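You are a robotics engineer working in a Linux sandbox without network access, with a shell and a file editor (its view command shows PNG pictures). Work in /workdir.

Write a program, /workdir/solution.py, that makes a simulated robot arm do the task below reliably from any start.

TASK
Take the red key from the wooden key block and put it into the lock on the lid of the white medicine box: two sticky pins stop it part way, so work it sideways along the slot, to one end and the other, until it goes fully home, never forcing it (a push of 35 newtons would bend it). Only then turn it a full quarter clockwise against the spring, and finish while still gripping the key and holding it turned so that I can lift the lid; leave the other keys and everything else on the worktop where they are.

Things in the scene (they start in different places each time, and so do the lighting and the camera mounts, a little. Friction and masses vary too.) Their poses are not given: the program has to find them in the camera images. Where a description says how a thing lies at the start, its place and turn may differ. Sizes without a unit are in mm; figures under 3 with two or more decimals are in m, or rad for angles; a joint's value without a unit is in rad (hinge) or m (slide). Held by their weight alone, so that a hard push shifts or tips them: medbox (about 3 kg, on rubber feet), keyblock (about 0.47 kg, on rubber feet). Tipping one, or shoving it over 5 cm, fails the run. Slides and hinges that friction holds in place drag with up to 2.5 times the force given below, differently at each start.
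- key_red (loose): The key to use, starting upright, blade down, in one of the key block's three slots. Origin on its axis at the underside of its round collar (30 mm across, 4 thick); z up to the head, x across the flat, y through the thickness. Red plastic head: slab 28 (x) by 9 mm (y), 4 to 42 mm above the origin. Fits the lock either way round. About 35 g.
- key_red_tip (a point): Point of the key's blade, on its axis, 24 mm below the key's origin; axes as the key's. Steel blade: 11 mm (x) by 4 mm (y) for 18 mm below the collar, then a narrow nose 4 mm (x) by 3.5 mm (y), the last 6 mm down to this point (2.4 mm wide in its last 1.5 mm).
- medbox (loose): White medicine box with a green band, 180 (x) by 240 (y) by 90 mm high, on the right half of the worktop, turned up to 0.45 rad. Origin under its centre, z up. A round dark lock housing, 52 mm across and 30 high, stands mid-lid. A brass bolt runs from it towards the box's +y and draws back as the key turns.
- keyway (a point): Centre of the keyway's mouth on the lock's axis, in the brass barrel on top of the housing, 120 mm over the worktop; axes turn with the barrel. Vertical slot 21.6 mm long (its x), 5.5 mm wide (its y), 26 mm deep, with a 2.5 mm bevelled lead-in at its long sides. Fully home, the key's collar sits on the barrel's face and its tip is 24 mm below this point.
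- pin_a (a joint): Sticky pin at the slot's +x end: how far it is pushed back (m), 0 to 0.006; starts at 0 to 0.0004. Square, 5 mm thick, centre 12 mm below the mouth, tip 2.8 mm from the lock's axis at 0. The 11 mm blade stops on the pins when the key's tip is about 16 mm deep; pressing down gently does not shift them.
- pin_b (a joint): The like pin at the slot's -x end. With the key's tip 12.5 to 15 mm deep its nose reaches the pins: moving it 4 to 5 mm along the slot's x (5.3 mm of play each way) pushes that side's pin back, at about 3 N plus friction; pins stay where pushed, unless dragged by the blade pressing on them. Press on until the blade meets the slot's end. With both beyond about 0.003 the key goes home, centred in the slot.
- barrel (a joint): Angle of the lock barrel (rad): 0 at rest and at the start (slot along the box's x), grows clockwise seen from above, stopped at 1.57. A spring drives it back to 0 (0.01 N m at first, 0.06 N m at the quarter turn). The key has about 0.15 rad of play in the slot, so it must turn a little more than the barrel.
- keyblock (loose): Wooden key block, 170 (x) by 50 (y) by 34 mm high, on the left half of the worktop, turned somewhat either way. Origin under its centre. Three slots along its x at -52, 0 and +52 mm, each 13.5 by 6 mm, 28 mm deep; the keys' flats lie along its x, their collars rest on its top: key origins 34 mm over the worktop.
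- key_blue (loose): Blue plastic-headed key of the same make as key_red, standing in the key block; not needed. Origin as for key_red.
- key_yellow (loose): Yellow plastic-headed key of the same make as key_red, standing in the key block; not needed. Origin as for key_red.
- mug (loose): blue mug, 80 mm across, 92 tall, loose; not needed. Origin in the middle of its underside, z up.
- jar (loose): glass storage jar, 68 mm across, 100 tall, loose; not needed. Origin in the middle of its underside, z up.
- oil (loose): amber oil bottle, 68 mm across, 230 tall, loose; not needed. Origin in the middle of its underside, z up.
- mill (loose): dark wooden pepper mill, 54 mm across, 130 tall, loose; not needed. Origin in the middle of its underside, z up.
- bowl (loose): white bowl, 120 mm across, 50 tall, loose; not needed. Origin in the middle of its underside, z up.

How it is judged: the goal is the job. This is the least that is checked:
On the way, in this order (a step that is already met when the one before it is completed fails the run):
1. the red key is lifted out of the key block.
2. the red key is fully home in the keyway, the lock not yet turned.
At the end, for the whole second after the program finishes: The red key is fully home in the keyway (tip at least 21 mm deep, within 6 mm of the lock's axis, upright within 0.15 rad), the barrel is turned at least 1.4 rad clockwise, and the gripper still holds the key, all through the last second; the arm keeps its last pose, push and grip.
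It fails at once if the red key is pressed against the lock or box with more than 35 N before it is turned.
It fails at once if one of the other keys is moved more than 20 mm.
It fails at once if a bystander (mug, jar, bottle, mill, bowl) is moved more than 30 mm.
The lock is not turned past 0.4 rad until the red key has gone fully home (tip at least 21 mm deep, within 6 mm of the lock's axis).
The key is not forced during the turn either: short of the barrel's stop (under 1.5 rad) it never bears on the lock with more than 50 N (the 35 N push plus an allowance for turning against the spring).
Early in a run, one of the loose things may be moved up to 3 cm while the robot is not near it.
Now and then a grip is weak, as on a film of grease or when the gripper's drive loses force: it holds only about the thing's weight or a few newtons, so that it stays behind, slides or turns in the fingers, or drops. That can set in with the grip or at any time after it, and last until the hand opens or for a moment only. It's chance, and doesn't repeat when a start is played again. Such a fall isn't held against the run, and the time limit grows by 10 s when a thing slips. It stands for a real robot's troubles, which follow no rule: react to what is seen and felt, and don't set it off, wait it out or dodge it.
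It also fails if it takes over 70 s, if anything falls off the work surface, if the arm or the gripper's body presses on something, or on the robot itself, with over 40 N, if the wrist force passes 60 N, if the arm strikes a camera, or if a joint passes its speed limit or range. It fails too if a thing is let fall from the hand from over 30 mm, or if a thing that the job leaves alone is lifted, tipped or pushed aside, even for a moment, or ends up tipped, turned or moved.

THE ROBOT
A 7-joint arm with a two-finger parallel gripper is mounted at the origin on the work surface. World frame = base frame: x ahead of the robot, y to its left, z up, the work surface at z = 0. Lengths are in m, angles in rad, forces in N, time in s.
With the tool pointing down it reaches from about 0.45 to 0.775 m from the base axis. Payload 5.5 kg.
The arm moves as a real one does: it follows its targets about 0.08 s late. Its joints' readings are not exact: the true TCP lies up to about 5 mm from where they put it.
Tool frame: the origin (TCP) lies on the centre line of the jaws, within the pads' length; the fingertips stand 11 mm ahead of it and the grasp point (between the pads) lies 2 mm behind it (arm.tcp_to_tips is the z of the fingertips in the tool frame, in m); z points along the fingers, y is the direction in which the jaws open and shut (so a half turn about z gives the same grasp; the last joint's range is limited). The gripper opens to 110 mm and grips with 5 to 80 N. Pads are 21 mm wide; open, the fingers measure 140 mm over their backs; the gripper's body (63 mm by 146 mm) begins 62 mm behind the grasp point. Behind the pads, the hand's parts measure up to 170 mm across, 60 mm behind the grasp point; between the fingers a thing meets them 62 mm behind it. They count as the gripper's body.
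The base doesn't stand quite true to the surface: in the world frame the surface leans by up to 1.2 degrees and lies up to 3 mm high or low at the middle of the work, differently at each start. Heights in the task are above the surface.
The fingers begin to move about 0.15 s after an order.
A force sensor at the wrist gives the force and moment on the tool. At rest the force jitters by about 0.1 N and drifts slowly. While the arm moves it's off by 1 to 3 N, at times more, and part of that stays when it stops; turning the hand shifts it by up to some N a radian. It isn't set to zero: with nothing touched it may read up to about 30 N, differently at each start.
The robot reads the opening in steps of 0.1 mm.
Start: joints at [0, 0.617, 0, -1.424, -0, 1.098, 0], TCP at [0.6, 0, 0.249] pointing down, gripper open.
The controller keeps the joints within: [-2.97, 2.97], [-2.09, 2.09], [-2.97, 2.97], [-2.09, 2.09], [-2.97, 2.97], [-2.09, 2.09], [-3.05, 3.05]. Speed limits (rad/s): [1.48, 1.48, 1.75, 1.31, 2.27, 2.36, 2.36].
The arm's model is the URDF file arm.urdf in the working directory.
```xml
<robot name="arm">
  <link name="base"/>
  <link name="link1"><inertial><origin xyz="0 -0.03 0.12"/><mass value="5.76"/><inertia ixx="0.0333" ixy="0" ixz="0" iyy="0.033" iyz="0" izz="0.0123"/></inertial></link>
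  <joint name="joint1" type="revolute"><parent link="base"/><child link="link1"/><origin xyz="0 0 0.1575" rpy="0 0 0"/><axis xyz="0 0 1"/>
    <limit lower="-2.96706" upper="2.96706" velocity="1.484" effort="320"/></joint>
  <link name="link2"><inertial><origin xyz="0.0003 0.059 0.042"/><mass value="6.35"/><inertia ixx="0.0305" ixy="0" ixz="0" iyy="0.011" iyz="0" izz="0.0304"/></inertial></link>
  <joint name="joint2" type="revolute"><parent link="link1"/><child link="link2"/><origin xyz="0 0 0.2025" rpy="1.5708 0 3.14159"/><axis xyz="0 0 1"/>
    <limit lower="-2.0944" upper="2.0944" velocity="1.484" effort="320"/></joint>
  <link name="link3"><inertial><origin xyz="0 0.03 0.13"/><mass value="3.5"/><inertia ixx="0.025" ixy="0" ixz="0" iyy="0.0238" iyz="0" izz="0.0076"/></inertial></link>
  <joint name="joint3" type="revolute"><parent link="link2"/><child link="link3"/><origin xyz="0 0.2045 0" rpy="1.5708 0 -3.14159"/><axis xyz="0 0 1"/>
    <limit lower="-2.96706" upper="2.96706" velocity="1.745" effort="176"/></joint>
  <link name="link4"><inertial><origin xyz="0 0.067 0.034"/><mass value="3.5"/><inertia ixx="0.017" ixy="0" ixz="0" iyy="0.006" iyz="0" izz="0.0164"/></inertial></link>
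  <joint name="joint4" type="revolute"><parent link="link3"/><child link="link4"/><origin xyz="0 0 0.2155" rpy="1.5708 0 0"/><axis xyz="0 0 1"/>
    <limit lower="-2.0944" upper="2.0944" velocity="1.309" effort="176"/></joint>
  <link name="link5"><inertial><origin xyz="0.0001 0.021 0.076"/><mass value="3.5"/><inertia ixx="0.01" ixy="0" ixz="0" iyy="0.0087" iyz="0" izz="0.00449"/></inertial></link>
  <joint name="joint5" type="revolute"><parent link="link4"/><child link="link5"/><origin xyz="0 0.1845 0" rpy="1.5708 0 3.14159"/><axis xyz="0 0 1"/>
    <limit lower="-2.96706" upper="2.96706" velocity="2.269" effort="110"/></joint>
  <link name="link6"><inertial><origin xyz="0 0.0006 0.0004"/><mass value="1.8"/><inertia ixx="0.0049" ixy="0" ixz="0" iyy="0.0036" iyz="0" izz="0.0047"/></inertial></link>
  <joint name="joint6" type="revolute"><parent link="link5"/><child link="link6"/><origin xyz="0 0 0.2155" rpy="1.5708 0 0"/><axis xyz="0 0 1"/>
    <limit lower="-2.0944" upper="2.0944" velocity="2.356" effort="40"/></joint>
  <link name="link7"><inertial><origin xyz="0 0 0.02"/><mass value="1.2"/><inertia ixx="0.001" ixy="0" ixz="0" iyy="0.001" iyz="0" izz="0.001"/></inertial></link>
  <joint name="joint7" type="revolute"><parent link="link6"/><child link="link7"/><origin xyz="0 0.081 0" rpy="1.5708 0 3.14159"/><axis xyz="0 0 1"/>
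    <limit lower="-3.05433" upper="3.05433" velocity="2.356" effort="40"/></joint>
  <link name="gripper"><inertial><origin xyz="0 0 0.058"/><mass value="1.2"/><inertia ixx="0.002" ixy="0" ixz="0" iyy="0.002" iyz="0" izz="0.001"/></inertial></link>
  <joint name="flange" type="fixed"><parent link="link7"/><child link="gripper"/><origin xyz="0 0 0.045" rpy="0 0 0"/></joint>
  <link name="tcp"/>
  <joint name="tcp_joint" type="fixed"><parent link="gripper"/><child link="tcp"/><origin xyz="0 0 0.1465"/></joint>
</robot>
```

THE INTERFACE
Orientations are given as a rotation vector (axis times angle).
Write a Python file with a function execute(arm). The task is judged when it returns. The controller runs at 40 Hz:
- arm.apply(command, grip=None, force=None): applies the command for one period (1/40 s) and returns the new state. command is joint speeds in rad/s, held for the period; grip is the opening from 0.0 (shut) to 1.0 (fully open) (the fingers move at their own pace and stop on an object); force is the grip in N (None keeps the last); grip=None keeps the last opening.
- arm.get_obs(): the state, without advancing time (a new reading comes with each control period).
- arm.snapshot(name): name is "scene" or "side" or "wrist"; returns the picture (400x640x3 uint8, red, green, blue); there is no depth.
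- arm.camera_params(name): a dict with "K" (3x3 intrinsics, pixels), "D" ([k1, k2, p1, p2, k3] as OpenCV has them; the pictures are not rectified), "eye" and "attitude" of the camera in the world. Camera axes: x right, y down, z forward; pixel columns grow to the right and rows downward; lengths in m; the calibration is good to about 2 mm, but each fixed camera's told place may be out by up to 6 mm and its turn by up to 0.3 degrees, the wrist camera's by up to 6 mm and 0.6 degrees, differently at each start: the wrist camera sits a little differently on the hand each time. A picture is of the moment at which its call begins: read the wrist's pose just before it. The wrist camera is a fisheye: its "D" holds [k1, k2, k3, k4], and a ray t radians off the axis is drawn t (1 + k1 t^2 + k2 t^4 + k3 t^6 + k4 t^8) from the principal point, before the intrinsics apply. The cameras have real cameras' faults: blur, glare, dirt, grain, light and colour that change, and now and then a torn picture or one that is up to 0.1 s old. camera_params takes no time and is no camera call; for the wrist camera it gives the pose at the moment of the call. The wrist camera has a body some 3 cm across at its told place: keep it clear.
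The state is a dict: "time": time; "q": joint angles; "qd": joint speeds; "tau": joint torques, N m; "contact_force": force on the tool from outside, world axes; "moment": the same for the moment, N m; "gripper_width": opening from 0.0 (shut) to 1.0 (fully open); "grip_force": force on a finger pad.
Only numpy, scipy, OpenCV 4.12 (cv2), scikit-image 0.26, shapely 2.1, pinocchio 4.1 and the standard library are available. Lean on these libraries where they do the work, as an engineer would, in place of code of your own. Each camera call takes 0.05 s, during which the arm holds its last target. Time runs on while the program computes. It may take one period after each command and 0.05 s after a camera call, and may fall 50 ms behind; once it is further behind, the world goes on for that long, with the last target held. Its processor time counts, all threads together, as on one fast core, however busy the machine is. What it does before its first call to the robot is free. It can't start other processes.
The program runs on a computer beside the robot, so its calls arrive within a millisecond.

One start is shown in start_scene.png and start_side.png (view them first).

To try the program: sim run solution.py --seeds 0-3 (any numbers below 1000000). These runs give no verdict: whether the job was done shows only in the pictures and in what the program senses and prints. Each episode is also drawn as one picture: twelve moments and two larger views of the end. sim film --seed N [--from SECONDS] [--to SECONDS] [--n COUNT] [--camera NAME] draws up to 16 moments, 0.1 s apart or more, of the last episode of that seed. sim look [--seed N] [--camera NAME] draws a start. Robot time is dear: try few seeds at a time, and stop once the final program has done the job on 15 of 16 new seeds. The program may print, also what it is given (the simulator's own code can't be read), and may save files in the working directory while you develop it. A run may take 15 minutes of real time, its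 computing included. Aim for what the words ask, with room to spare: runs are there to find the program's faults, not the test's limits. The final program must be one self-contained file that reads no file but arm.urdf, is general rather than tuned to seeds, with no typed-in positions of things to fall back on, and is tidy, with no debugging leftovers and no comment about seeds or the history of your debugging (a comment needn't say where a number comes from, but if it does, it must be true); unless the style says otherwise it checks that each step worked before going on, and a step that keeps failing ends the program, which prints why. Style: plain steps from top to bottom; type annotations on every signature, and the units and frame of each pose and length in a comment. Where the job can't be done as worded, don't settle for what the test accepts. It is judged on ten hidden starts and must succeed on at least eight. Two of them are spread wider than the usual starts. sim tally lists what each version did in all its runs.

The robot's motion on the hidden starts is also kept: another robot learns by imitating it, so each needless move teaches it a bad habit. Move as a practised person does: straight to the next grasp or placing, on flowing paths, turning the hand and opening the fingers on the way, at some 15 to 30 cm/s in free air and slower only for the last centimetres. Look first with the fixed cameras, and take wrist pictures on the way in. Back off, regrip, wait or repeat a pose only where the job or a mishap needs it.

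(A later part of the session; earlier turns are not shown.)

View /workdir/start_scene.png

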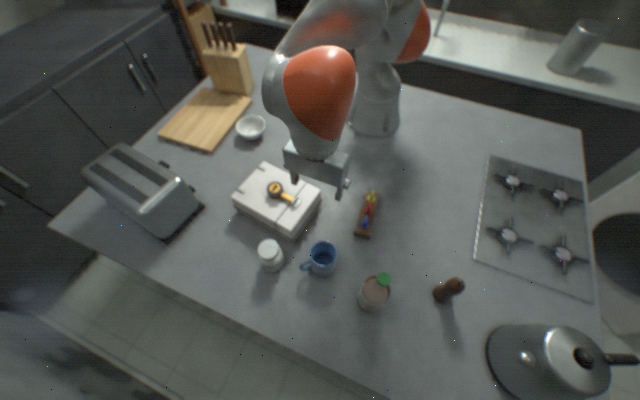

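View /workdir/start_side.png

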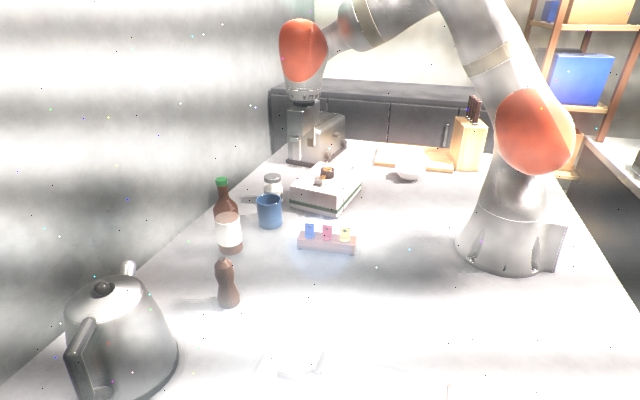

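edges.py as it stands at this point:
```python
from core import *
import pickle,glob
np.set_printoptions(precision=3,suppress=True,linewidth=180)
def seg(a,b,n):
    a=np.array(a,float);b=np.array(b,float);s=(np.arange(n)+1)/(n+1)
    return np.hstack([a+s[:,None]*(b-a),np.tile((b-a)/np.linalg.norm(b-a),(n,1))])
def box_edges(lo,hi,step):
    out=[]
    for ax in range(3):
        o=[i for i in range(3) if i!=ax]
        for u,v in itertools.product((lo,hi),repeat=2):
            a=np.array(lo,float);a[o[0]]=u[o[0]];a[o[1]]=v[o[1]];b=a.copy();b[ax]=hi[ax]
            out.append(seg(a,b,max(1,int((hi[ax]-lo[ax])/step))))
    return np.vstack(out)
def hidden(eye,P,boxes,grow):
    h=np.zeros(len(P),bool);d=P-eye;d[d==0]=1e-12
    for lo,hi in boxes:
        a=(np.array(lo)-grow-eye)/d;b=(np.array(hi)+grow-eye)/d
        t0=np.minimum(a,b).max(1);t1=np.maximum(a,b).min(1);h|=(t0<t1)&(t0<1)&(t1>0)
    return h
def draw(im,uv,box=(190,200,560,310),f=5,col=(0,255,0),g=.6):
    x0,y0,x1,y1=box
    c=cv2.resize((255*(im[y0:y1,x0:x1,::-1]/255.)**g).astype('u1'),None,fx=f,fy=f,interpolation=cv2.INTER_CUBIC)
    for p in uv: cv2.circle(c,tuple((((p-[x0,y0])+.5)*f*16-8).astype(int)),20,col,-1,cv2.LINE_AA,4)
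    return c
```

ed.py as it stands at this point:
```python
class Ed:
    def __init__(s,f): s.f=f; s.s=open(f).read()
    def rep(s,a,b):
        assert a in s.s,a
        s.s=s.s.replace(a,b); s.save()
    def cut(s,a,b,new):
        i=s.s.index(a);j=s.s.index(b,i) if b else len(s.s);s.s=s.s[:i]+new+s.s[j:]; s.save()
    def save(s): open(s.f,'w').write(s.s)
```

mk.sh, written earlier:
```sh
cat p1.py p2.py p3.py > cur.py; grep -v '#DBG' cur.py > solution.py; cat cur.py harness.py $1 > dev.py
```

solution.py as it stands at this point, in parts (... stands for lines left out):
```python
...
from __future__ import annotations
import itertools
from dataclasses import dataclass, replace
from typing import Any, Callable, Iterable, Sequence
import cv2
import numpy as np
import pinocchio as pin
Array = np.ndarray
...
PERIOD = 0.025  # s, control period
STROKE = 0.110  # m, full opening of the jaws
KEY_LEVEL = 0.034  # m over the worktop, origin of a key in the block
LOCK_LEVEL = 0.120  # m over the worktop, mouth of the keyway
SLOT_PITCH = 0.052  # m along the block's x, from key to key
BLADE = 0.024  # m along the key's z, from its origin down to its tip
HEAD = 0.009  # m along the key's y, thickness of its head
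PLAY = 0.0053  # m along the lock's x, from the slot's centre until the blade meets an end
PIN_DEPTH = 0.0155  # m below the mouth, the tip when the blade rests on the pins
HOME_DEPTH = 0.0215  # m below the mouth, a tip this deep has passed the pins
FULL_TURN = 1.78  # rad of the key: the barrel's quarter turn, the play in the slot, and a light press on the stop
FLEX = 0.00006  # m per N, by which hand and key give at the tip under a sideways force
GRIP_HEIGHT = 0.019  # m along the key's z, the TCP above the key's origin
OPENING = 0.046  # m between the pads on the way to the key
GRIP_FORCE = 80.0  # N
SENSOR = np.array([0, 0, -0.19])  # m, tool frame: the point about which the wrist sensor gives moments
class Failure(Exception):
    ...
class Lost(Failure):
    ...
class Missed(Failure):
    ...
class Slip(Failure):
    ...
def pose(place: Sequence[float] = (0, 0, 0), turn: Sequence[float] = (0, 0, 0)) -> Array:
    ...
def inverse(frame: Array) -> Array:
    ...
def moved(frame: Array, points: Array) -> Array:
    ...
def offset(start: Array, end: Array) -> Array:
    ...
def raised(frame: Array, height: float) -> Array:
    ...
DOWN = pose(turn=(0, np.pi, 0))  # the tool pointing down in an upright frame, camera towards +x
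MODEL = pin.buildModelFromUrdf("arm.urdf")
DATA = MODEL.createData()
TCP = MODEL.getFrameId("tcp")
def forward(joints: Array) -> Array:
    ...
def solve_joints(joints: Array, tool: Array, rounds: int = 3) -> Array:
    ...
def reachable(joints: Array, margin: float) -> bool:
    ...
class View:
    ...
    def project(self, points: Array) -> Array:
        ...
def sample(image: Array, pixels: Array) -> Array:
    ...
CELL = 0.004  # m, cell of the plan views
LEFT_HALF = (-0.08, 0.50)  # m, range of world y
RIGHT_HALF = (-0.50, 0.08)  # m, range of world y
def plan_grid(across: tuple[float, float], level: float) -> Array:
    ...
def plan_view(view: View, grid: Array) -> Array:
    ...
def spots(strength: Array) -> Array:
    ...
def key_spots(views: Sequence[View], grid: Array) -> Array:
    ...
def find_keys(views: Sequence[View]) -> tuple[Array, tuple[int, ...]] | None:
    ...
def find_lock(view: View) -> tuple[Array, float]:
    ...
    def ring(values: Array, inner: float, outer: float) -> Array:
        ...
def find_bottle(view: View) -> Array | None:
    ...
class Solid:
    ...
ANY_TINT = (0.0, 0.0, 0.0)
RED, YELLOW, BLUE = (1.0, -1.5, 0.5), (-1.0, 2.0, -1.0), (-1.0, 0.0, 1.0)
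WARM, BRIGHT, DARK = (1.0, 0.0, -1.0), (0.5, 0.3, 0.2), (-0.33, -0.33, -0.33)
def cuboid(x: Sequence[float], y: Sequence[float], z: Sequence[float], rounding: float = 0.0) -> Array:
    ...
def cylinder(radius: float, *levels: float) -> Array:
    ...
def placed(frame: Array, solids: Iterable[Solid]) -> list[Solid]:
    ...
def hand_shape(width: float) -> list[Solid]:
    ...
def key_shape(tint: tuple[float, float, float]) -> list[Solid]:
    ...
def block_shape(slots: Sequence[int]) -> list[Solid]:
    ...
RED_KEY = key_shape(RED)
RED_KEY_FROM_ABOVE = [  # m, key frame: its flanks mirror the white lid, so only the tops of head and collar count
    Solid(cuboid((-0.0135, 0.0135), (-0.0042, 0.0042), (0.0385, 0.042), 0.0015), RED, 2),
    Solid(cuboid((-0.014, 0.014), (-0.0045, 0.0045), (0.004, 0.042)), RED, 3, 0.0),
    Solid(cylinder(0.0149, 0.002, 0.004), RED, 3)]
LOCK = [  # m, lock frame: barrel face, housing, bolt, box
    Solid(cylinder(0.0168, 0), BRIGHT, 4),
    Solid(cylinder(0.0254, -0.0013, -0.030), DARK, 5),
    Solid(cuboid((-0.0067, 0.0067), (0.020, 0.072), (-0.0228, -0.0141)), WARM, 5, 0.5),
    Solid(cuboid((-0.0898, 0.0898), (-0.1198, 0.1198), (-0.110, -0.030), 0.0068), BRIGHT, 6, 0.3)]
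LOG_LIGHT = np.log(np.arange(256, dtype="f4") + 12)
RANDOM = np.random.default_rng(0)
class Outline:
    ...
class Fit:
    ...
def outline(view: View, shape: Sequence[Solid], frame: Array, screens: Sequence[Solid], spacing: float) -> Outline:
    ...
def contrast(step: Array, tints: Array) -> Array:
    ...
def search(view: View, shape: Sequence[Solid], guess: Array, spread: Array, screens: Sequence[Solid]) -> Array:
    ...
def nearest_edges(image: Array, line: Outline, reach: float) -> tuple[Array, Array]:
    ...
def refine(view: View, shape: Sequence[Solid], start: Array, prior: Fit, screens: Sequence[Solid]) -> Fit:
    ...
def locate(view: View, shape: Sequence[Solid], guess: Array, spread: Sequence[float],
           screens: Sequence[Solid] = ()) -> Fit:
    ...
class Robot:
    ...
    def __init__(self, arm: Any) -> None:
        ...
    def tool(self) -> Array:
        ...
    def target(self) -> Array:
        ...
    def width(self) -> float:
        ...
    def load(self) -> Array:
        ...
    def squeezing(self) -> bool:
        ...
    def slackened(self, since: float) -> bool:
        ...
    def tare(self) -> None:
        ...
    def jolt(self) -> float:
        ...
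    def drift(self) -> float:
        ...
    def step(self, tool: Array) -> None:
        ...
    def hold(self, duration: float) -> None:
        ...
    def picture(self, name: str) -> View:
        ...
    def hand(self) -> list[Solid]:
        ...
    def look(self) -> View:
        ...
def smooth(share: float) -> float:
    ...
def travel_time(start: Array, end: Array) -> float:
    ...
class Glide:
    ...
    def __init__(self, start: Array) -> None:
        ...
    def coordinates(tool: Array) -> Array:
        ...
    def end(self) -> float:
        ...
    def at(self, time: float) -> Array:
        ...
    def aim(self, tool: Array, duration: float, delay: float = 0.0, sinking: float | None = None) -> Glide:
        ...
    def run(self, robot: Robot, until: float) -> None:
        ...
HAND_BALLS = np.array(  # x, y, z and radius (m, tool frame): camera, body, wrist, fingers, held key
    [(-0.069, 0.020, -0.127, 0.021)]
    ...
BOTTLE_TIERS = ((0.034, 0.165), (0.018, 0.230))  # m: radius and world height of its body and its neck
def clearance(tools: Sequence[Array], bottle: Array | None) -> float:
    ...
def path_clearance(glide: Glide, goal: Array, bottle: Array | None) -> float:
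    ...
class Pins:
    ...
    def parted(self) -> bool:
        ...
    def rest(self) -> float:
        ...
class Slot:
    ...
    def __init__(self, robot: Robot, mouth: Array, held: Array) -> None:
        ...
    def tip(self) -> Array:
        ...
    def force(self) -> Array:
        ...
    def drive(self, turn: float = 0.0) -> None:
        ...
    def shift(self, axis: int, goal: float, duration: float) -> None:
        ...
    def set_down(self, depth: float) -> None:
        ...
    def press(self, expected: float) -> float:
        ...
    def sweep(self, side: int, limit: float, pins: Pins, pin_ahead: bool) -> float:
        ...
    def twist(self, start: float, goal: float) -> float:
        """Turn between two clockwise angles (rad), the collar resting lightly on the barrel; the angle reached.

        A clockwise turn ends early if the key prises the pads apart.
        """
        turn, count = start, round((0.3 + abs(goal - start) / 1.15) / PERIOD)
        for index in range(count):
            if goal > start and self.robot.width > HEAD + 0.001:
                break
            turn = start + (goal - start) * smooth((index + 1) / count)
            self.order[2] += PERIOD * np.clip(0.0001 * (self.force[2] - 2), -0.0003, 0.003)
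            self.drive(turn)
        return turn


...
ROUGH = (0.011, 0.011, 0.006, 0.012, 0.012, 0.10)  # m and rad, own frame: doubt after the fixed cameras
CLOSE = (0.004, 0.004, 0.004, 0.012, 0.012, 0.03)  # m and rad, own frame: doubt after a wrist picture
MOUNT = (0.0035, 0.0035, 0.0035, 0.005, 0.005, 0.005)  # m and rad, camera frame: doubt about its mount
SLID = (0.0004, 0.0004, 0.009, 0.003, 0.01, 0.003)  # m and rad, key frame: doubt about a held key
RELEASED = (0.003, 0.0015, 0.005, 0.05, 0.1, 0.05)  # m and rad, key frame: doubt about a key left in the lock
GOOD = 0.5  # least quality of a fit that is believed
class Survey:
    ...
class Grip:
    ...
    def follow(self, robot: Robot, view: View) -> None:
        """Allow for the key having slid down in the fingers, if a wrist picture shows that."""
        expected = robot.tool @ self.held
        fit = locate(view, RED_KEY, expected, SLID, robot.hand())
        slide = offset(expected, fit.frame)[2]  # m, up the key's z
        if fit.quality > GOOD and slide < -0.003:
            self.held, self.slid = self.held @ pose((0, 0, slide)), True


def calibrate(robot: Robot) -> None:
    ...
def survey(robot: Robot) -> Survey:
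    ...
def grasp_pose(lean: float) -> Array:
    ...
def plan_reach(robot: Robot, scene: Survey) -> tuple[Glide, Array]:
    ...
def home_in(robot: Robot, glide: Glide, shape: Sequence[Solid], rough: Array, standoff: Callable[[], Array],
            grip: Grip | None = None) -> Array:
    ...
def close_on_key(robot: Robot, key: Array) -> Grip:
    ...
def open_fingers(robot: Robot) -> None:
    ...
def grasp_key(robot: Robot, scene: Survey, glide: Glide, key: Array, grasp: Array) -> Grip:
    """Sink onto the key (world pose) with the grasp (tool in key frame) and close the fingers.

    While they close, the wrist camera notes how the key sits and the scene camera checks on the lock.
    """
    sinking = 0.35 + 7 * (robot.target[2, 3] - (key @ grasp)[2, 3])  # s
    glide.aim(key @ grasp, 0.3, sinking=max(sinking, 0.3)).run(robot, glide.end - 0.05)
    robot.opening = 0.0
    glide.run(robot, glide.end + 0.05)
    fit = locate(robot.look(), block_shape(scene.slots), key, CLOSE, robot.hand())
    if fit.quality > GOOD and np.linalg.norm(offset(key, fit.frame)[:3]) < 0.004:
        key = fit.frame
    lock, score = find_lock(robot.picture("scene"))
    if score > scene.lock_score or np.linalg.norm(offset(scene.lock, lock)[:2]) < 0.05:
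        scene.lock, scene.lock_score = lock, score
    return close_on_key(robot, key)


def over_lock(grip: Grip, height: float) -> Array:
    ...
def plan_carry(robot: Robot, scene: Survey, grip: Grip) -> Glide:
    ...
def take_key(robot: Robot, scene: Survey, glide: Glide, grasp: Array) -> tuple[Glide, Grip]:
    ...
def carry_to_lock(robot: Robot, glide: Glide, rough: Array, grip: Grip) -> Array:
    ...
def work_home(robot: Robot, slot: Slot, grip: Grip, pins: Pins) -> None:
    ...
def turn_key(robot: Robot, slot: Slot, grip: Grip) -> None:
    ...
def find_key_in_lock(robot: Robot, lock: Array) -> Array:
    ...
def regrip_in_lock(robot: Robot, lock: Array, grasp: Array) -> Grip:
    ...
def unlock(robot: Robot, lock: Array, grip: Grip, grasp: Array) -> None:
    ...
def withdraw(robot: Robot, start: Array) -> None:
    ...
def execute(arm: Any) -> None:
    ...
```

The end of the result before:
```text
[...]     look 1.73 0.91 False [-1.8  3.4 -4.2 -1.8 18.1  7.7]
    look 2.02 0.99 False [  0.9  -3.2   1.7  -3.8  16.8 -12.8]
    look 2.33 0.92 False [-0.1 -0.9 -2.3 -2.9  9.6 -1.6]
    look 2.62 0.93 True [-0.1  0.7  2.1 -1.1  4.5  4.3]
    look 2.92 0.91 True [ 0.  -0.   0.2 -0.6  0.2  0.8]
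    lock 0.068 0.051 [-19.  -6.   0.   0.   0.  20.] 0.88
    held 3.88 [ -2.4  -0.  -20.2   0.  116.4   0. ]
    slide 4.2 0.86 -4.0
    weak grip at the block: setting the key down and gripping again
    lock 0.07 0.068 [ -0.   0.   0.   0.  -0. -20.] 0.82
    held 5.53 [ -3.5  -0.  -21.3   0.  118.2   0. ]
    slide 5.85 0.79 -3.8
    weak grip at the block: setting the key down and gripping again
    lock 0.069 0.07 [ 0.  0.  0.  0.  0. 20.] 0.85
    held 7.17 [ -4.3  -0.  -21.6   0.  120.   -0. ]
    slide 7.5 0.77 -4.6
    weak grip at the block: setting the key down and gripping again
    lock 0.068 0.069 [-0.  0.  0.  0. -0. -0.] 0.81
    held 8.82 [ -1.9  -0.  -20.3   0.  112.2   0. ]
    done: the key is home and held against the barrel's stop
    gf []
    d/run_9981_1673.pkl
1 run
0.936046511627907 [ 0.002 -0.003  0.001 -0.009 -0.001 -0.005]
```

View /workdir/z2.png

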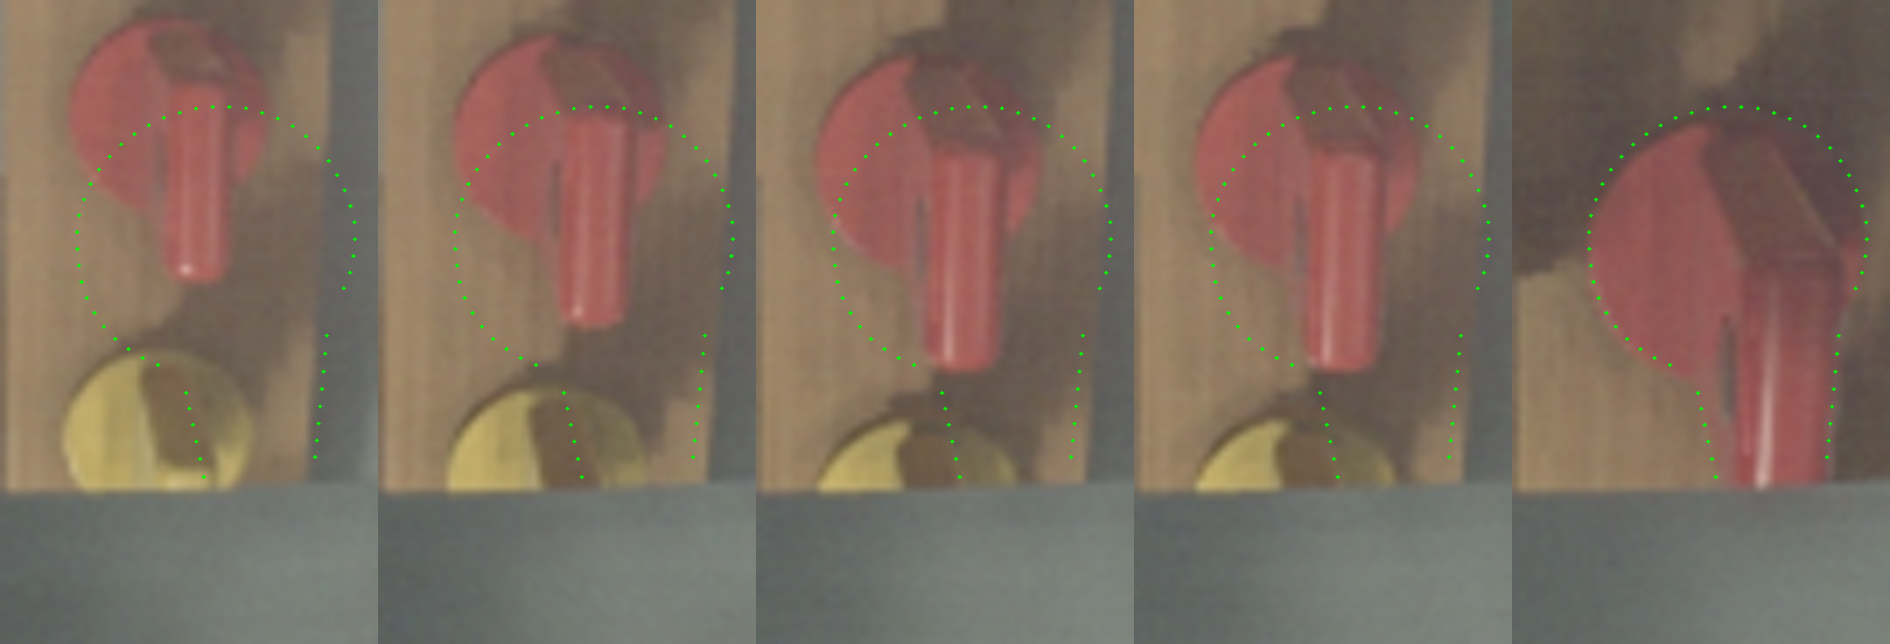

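```bash
cd /workdir; sed -n '25,200p' o.txt; python3 - <<'E'
from cur import *
from edges import draw
import pickle
np.set_printoptions(precision=1,suppress=True)
def V(p): return View(p[3],p[2]['K'],p[2]['D'],pose(p[2]['eye'],p[2]['attitude']),p[0]=='wrist')
def H(p): return placed(forward(p[4]['q']),hand_shape(p[4]['gripper_width']*.11))
log,pics=pickle.load(open('d/run_9981_1673.pkl','rb'));w=[p for p in pics if p[0]=='wrist']
K,sl=find_keys([V([p for p in pics if p[0]==n][0]) for n in('scene','side')])
v=V(w[0]);m=locate(replace(v,camera=np.eye(4)),placed(inverse(v.camera),H(w[0])),np.eye(4),MOUNT);row=[]
for i,p in enumerate(w[1:16]):
    v=V(p);v.camera=v.camera@inverse(m.frame)
    f=locate(v,block_shape(sl),K,ROUGH,H(p));print(round(p[4]['time'],2),round(f.quality,2),f.frame[:3,3]*1e3,f.frame[:2,2]*1e3,round(p[4]['gripper_width']*110))
    if i in(5,6,7,10): row.append(draw(v.image,outline(v,block_shape(sl),f.frame,H(p),.012).pixels,(315,190,410,292),5,g=.8))
cv2.imwrite('z2.png',np.hstack(row))
E
```

View /workdir/z2.png

```text
    slide 9.15 0.73 -3.6
    weak grip at the block: setting the key down and gripping again
    lock 0.069 0.068 [-0.  0.  0.  0. -0. -0.] 0.84
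    held 10.47 [ -3.9  -0.  -21.4   0.  120.8   0. ]
    slide 10.8 0.77 -4.3
    weak grip at the block: setting the key down and gripping again
    lock 0.068 0.069 [-0.  0.  0.  0. -0. -0.] 0.83
    held 12.12 [ -1.9  -0.  -20.5   0.  113.4   0. ]
    slide 12.45 0.87 -3.1
    weak grip at the block: setting the key down and gripping again
    lock 0.068 0.068 [-0.  0.  0.  0. -0. -0.] 0.84
    held 13.78 [ -3.4  -0.  -21.    0.  117.9   0. ]
    slide 14.1 0.64 -3.6
    weak grip at the block: setting the key down and gripping again
    lock 0.066 0.068 [-0.  0.  0.  0. -0. -0.] 0.88
    held 15.43 [ -4.3  -0.  -21.5   0.  120.1   0. ]
    slide 15.75 0.0 0.0
    slide 17.9 0.0 0.0
    look 17.9 0.83 False [-10.9  -4.2  -0.3  -1.5   6.9 -64.2]
    slide 18.2 0.0 0.0
    look 18.2 0.82 False [ 0.7 -0.4  0.6  4.5 16.4  1.5]
    slide 18.5 0.0 0.0
    look 18.5 0.83 True [ 0.2 -0.1  0.5 -0.1  6.4  5.4]
    press 20.93 [ -0.34   0.01 -17.53] [-4.8  0.4  6. ]
    ends 23.43 [ 3.49 -7.02]
    press 24.93 [ -1.73  -0.   -25.67] [-1.7  0.7  7.4]
    the key is home, its tip 25.7 mm deep
    turn 26.93 1.78 [  0.59   0.9  -25.43] [3.8 3.7 3.4]
    box 0.66 [ 0.1 -0.4 -0.  -2.7 -7.7 -5.4]
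    the key is turned 1.77 rad, its tip 25.4 mm deep
    done: the key is home and held against the barrel's stop
    gf []
    d/run_9981_1673.pkl
1 run
1.43 0.94 [609.8 237.9  34.1] [3.4 3.7] 46
1.73 0.91 [606.7 240.2  29.7] [16.6 11. ] 46
2.02 0.93 [609.1 237.8  32. ] [22.  13.9] 46
2.33 0.88 [609.3 236.9  29. ] [24.7 19. ] 46
2.62 0.84 [609.  237.6  31.3] [18.5 17.5] 46
2.92 0.81 [609.2 237.6  31. ] [ 9.4 14.7] 46
3.67 0.95 [609.1 237.4  31.2] [-8.8  0.5] 46
4.2 0.77 [606.3 236.3  31.7] [5.7 0.8] 9
5.33 0.9 [608.9 236.5  31. ] [-11.3   0.3] 46
5.85 0.71 [606.  236.2  32.2] [ 1.1 -1.7] 9
6.97 0.78 [607.9 235.9  30.1] [-2.5  1.1] 46
7.5 0.69 [605.7 236.   32.1] [-0. -2.] 9
8.62 0.96 [609.6 237.   30.9] [-7.7 -0.3] 46
9.15 0.61 [606.  236.2  31.2] [5.  1.5] 9
10.28 0.9 [608.5 236.5  31.2] [-10.    0.3] 46
```

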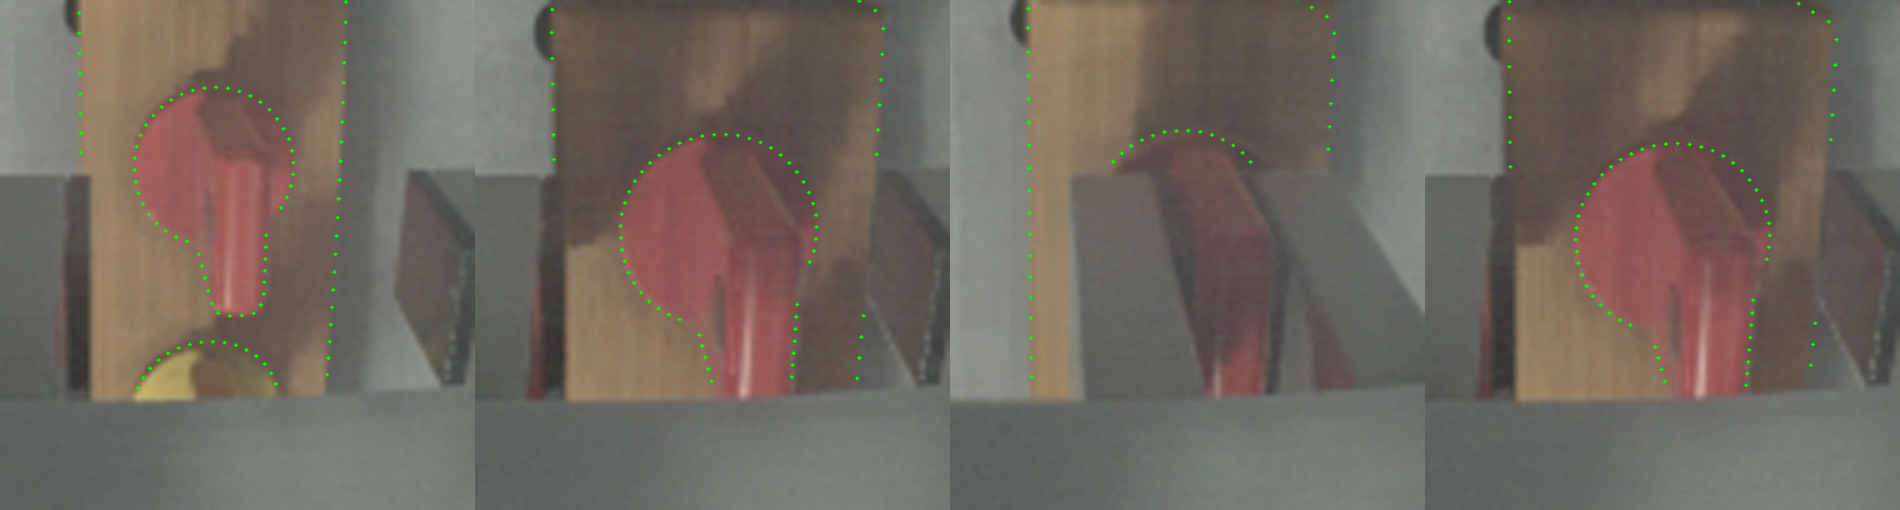

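```bash
cd /workdir; python3 - <<'E'
from ed import Ed
e=Ed('p3.py')
e.rep('''        if fit.quality > GOOD and slide < -0.003:
''','''        least = 0.003 if robot.slackened(self.since) else 0.008  # m: shadow on the collar can mimic a short slide
        if fit.quality > GOOD and slide < -least:
''')
e.rep('''        turn, count = start, round((0.3 + abs(goal - start) / 1.15) / PERIOD)
''','''        rate = 1.15 / (1 + 2 * abs(self.point[0, 2]))  # rad/s on average; a leaning hand swings the whole wrist
        turn, count = start, round((0.3 + abs(goal - start) / rate) / PERIOD)
''')
e.rep("block_shape(scene.slots), key, CLOSE,","block_shape(scene.slots), key, SETTLED,")
e.rep("MOUNT = (","SETTLED = (0.001, 0.001, 0.001, 0.008, 0.008, 0.015)  # m and rad, own frame: doubt after two that agree\nMOUNT = (")
E
sh mk.sh; awk 'length>120' solution.py; sim run dev.py --seeds 215 | grep -v "drawn\|look"; sim run solution.py --seeds 300-307 | grep -v drawn
```

```text
seed 215: ran (16.8 s)
  peaks (forces smoothed over 0.04 s; joint_speed as a share of its limit): {'wrist_N': 8.21, 'joint_speed': 0.74}
  printed:
    plan 2 [np.float64(0.014), 0.02]
    lock 0.068 0.051 [-19.  -6.   0.   0.   0.  20.] 0.88
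    held 3.88 [ -2.4  -0.  -20.1   0.  118.4   0. ]
    slide 4.2 0.86 -3.9
    slide 6.35 0.85 0.5
    slide 6.65 1.0 0.7
    slide 6.95 1.0 0.5
    slide 7.25 0.86 0.0
    press 9.28 [ -0.08  -0.02 -15.78] [-2.1  0.5  6.1]
    ends 11.8 [ 3.95 -6.6 ]
    press 13.07 [ -1.31  -0.03 -24.04] [-2.   0.8  8.2]
    the key is home, its tip 24.0 mm deep
    turn 15.45 1.78 [  0.45   0.65 -23.65] [2.6 2.5 3.8]
    box 0.74 [ -0.1  -0.1   0.1  -5.6 -17.1  -9.1]
    the key is turned 1.77 rad, its tip 23.6 mm deep
    done: the key is home and held against the barrel's stop
    gf []
    d/run_9981_1673.pkl
1 run
seed 300: ran (16.32 s)
  peaks (forces smoothed over 0.04 s; joint_speed as a share of its limit): {'wrist_N': 10.16, 'joint_speed': 0.76}
  printed:
    the key is home, its tip 23.6 mm deep
    the key is turned 1.78 rad, its tip 23.5 mm deep
    done: the key is home and held against the barrel's stop
seed 301: ran (16.32 s)
  peaks (forces smoothed over 0.04 s; joint_speed as a share of its limit): {'wrist_N': 8.89, 'joint_speed': 0.76}
  printed:
    the key is home, its tip 24.1 mm deep
    the key is turned 1.78 rad, its tip 23.9 mm deep
    done: the key is home and held against the barrel's stop
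seed 302: ran (15.7 s)
  peaks (forces smoothed over 0.04 s; joint_speed as a share of its limit): {'wrist_N': 16.86, 'joint_speed': 0.76}
  printed:
    the key is home, its tip 22.7 mm deep
    the key is turned 1.78 rad, its tip 22.6 mm deep
    done: the key is home and held against the barrel's stop
seed 303: ran (14.82 s)
  peaks (forces smoothed over 0.04 s; joint_speed as a share of its limit): {'wrist_N': 8.84, 'joint_speed': 0.76}
  printed:
    the key is home, its tip 23.7 mm deep
    the key is turned 1.78 rad, its tip 23.6 mm deep
    done: the key is home and held against the barrel's stop
seed 304: ran (15.35 s)
  peaks (forces smoothed over 0.04 s; joint_speed as a share of its limit): {'wrist_N': 6.14, 'joint_speed': 0.76}
  printed:
    the key is home, its tip 24.1 mm deep
    the key is turned 1.78 rad, its tip 24.0 mm deep
    done: the key is home and held against the barrel's stop
seed 305: ran (23.75 s)
  peaks (forces smoothed over 0.04 s; joint_speed as a share of its limit): {'wrist_N': 10.93, 'joint_speed': 0.42}
  printed:
    the key turned in the fingers when worked sideways: gripping again in the lock
    the key is not standing in the lock: looking again
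    the wrist camera does not show the keys where the fixed cameras did: looking again
    stopped: the red key is not seen standing in the key block
seed 306: ran (16.12 s)
  peaks (forces smoothed over 0.04 s; joint_speed as a share of its limit): {'wrist_N': 8.37, 'joint_speed': 0.74}
  printed:
    the key is home, its tip 23.9 mm deep
    the key is turned 1.78 rad, its tip 23.8 mm deep
    done: the key is home and held against the barrel's stop
seed 307: ran (16.52 s)
  peaks (forces smoothed over 0.04 s; joint_speed as a share of its limit): {'wrist_N': 9.11, 'joint_speed': 0.76}
  printed:
    the key is home, its tip 23.8 mm deep
    the key is turned 1.78 rad, its tip 23.7 mm deep
    done: the key is home and held against the barrel's stop
8 run
```

```bash
cd /workdir; sim film --seed 305 --from 6 --to 13.5 --n 16 --camera wrist; cp $(ls -t pics/part* | head -1) z1.png; sim run dev.py --seeds 305 | grep -v "drawn"
```

View /workdir/z1.png

```text
picture: /workdir/pics/part_1_305.png
seed 305: ran (23.75 s)
  peaks (forces smoothed over 0.04 s; joint_speed as a share of its limit): {'wrist_N': 10.93, 'joint_speed': 0.42}
  printed:
    plan 1 [0.02]
    look 1.73 0.87 False [-4.2  1.4  1.8 -0.7  0.7 48.8]
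    look 2.02 0.72 False [ -1.1   0.   -1.1  -4.6   5.7 -31.1]
    look 2.33 0.87 True [ 0.9 -0.5  0.8  8.   4.1 23.6]
    lock 0.065 0.066 [ 17. -22.   0.   0.  -0. -40.] 0.75
    held 3.4 [ -0.6  -0.  -19.    0.   -1.7  -0. ]
    slide 3.73 0.5 -4.2
    slide 6.08 0.25 -1.5
    look 6.08 0.78 False [ -9.1  -4.8  -5.8  20.4   6.6 -42.9]
    slide 6.38 0.12 -1.5
    look 6.38 0.75 False [ 0.1  0.   0.1  3.8 -1.4  4.6]
    slide 6.67 0.12 -2.9
    look 6.67 0.81 True [ 0.3 -0.1  0.4  1.8 -0.3 -3.6]
    press 8.6 [ -0.12  -0.01 -13.9 ] [-2.4  0.2  6.2]
    the key turned in the fingers when worked sideways: gripping again in the lock
    keyinlock [0.04, 0.04, 0.04, 0.0, 0.04] [  5.1   0.8   8.1 -34.2 197.9   2. ]
    keyinlock [0.0, 0.0, 0.03, 0.03, 0.03] [   4.3    0.3   -2.5   -4.2 -361.     0.3]
    keyinlock [0.06, 0.0, 0.06, 0.03, 0.04] [  4.2   0.7   7.7 -32.3 223.8   6. ]
    the key is not standing in the lock: looking again
    plan 1 [0.02]
    look 15.47 0.45 False [-8.9  7.8  3.9 -0.6 -0.5 83.4]
    look 15.78 0.44 False [-11.9   7.4   0.3   2.6  -4.3  82. ]
    look 16.07 0.44 True [-11.6   7.6   1.    2.9  -5.7  82.8]
    look 16.38 0.43 True [-11.6   7.6   0.9   3.2  -5.3  82.9]
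    look 16.68 0.46 True [-11.6   7.6   0.9   3.   -5.4  83.3]
    look 16.98 0.43 True [-11.7   7.6   0.8   2.9  -5.3  83.2]
    look 17.27 0.45 True [-11.7   7.6   0.8   2.8  -5.6  83.3]
    look 17.57 0.43 True [-11.7   7.5   1.    2.8  -4.1  82.9]
    look 17.88 0.45 True [-11.7   7.5   0.8   2.4  -5.   81.2]
    look 18.18 0.45 True [-11.5   7.6   1.2   2.3  -5.5  82.7]
    look 18.48 0.43 True [-11.5   7.6   1.1   2.9  -5.5  83.3]
    look 18.77 0.43 True [-11.6   7.6   1.1   2.9  -4.3  83.2]
    the wrist camera does not show the keys where the fixed cameras did: looking again
    stopped: the red key is not seen standing in the key block
    gf []
    d/run_9831_1409.pkl
1 run
```

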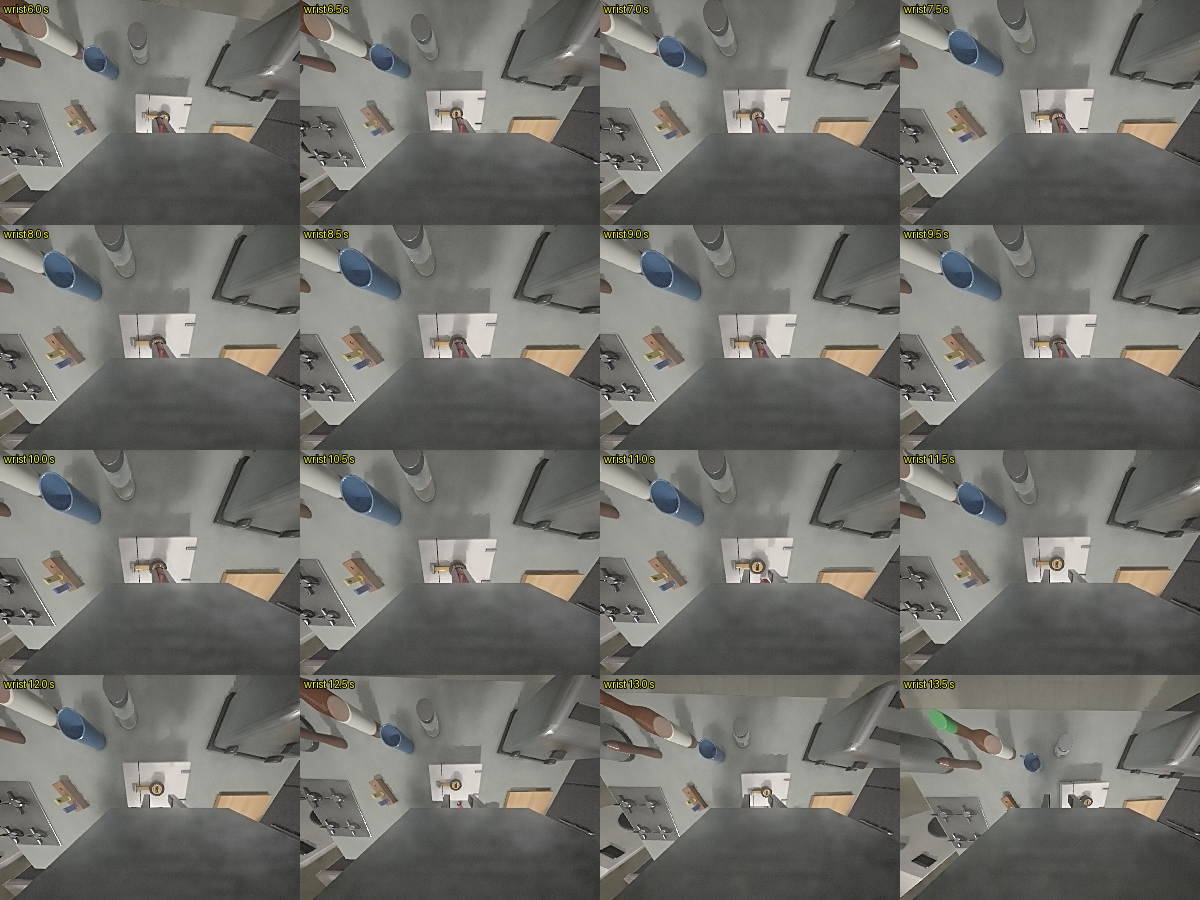

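```bash
cd /workdir; python3 - <<'E'
from cur import *
from edges import draw
import pickle
np.set_printoptions(precision=1,suppress=True)
def V(p): return View(p[3],p[2]['K'],p[2]['D'],pose(p[2]['eye'],p[2]['attitude']),p[0]=='wrist')
def H(p): return placed(forward(p[4]['q']),hand_shape(p[4]['gripper_width']*.11))
log,pics=pickle.load(open('d/run_9831_1409.pkl','rb'));w=[p for p in pics if p[0]=='wrist']
L=[o for o,q in log if 7.8<o['time']<11];T0=forward(L[0]['q'])
for o in L[::2]: print('%.2f'%o['time'],offset(T0,forward(o['q']))[[0,2]]*[-1e3,-1e3],'%.1f'%(((o['moment']-L[0]['moment'])@T0[:3,1])/.227),'%.1f'%(o['contact_force']-L[0]['contact_force'])[2],end=' | ')
K,sl=find_keys([V([p for p in pics if p[0]==n][0]) for n in('scene','side')])
v=V(w[0]);m=locate(replace(v,camera=np.eye(4)),placed(inverse(v.camera),H(w[0])),np.eye(4),MOUNT);row=[];print('\ncal',m.quality,offset(np.eye(4),m.frame)*1e3)
top=draw(v.image,outline(replace(v,camera=v.camera@inverse(m.frame)),H(w[0]),np.eye(4),(),.012).pixels,(185,200,565,310),5,g=.8)
for i,p in enumerate(w[1:9]):
    v=V(p)
    if abs(p[4]['gripper_width']*.11-OPENING)<5e-4:
        a=locate(replace(v,camera=np.eye(4)),placed(inverse(v.camera),H(p)),np.eye(4),MOUNT);print('  cal',round(a.quality,2),offset(np.eye(4),a.frame)*1e3)
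    v.camera=v.camera@inverse(m.frame);S,G=(block_shape(sl),K) if i<5 else (LOCK,find_lock(V([p for p in pics if p[0]=='scene'][1]))[0])
    f=locate(v,S,G,ROUGH,H(p));print(round(p[4]['time'],2),round(f.quality,2),f.frame[:3,3]*1e3,f.frame[:2,2]*1e3,round(p[4]['gripper_width']*110))
    if i in(0,2,3,7): row.append(draw(v.image,outline(v,S,f.frame,H(p),.012).pixels,(315,170,410,292),5,g=.8))
cv2.imwrite('z2.png',np.vstack([top,np.hstack(row)]))
E
```

View /workdir/z2.png

```text
7.83 [-0. -0.] 0.0 0.0 | 7.88 [ 0.  -0.7] 0.0 -0.2 | 7.92 [ 0.  -1.5] 0.0 -0.1 | 7.97 [ 0.  -2.2] 0.0 -0.1 | 8.03 [ 0. -3.] -0.0 -0.1 | 8.07 [ 0.  -3.7] 0.0 -0.1 | 8.12 [ 0.  -4.5] -0.0 -0.3 | 8.18 [ 0.  -5.3] 0.0 -0.1 | 8.22 [ 0. -6.] 0.0 0.0 | 8.28 [ 0.  -6.7] 0.0 0.5 | 8.32 [ 0.1 -7.5] 1.2 0.5 | 8.38 [-0.1 -7.8] 1.8 -0.4 | 8.43 [-0.1 -8.1] 2.1 1.0 | 8.47 [-0.1 -8.7] 2.3 4.6 | 8.53 [-0.1 -8.9] 2.3 4.2 | 8.57 [-0.1 -8.9] 2.5 4.7 | 8.62 [-0.1 -9. ] 2.6 5.9 | 8.68 [-0.1 -9. ] 2.5 4.1 | 8.72 [-0.1 -8.7] 2.3 1.1 | 8.78 [-0.2 -8. ] 2.2 -0.6 | 8.82 [-0.2 -7.4] 1.7 0.0 | 8.88 [ 0.  -7.1] 1.9 -0.3 | 8.93 [ 0.6 -7. ] 0.4 1.8 | 8.97 [ 1.1 -7. ] 0.6 2.4 | 9.03 [ 1.7 -7. ] 0.8 3.1 | 9.07 [ 2.3 -6.9] 0.8 3.5 | 9.12 [ 2.8 -6.9] 0.8 3.3 | 9.18 [ 3.4 -6.9] 3.7 4.2 | 9.22 [ 3.7 -7. ] 6.9 5.5 | 9.28 [ 3.9 -7. ] 9.0 6.7 | 9.32 [ 4.  -7.1] 9.4 6.7 | 9.38 [ 3.7 -7.1] 5.2 5.3 | 9.43 [ 3.2 -7. ] 0.6 3.9 | 9.47 [ 2.6 -6.9] -0.8 3.3 | 9.53 [ 2.  -6.9] -0.7 3.1 | 9.57 [ 1.4 -6.9] -0.6 3.2 | 9.62 [ 0.8 -6.9] -0.5 2.4 | 9.68 [ 0.2 -7. ] -0.3 1.6 | 9.72 [-0.4 -7. ] 0.1 0.2 | 9.78 [-1.1 -7. ] 0.0 -0.0 | 9.82 [-1.7 -7. ] 0.0 0.1 | 9.88 [-2.3 -7. ] -0.0 0.0 | 9.93 [-3. -7.] -0.0 -0.4 | 9.97 [-3.6 -7. ] 0.0 -0.3 | 10.03 [-4.2 -7. ] 0.1 -0.1 | 10.07 [-4.4 -7. ] -0.1 -0.2 | 10.12 [-4.1 -7. ] 0.1 -0.2 | 10.18 [-3.3 -7. ] 0.1 0.1 | 10.22 [-2.2 -7. ] 0.0 0.2 | 10.28 [-1. -7.] -0.0 0.0 | 10.32 [ 0.1 -7. ] -0.2 1.0 | 10.38 [ 0.9 -7. ] 0.5 2.7 | 10.43 [ 1.2 -7. ] 0.6 3.1 | 10.47 [ 1.3 -6.9] 0.7 2.9 | 10.53 [ 1.3 -6.9] 0.7 2.8 |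 10.57 [ 1.3 -6.9] 0.0 0.4 | 10.62 [ 1.3 -7. ] -0.0 0.6 | 10.68 [ 1.3 -7. ] 0.0 0.5 | 10.72 [ 1.3 -7. ] -0.0 0.4 | 10.78 [ 1.1 -6.6] -0.1 -0.3 | 10.82 [ 0.6 -5.4] -0.1 -0.6 | 10.88 [-0.2 -2.8] -0.1 -0.7 | 10.93 [-1.5  0.9] -0.0 -0.5 | 10.97 [-3.   5.5] 0.0 0.2 | 
cal 0.846820809248555 [ 3.  -2.4  1.3 -4.3  2.5 -3.8]
  cal 0.84 [ 2.8 -2.3  1.2 -4.   2.9 -3.8]
1.73 0.87 [471.6 283.5  35.8] [0.3 1. ] 46
  cal 0.91 [ 2.7 -2.3  1.2 -4.1  4.1 -4. ]
2.02 0.7 [470.5 283.   34.4] [3.2 6.8] 46
  cal 0.94 [ 2.6 -2.3  1.3 -3.9  4.2 -4.8]
2.33 0.86 [471.6 283.   35.5] [7.8 0.2] 46
  cal 0.86 [ 2.6 -2.2  1.2 -3.4  4.1 -4.6]
3.2 0.75 [471.1 282.4  35.2] [-1.8 -2.7] 46
3.73 0.52 [463.7 280.   26.5] [-3.  5.] 9
6.08 0.72 [ 515.4 -173.7  114.2] [  7.9 -18.3] 9
6.38 0.68 [ 515.5 -173.6  114.4] [  4.  -20.5] 9
6.67 0.73 [ 515.8 -173.7  114.8] [  4.4 -21.7] 9
```

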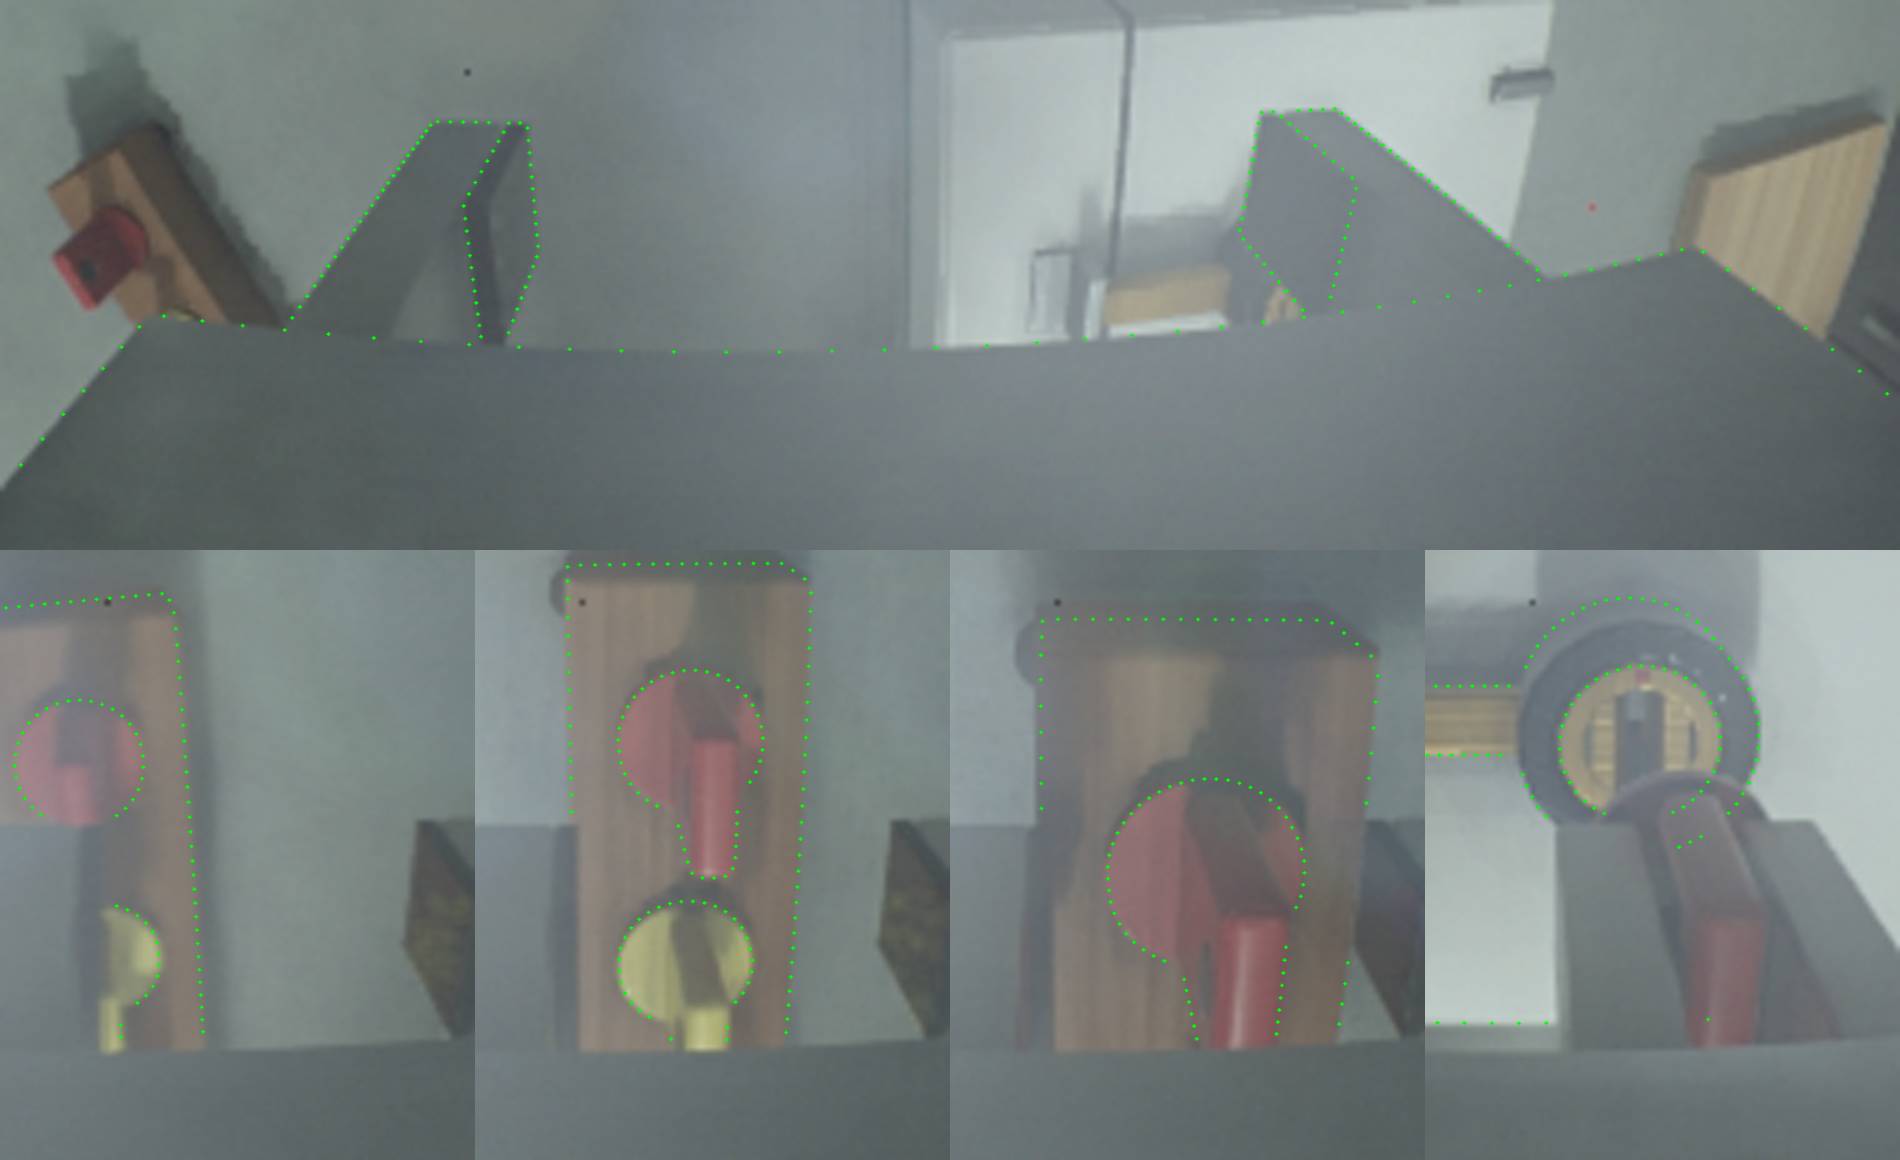

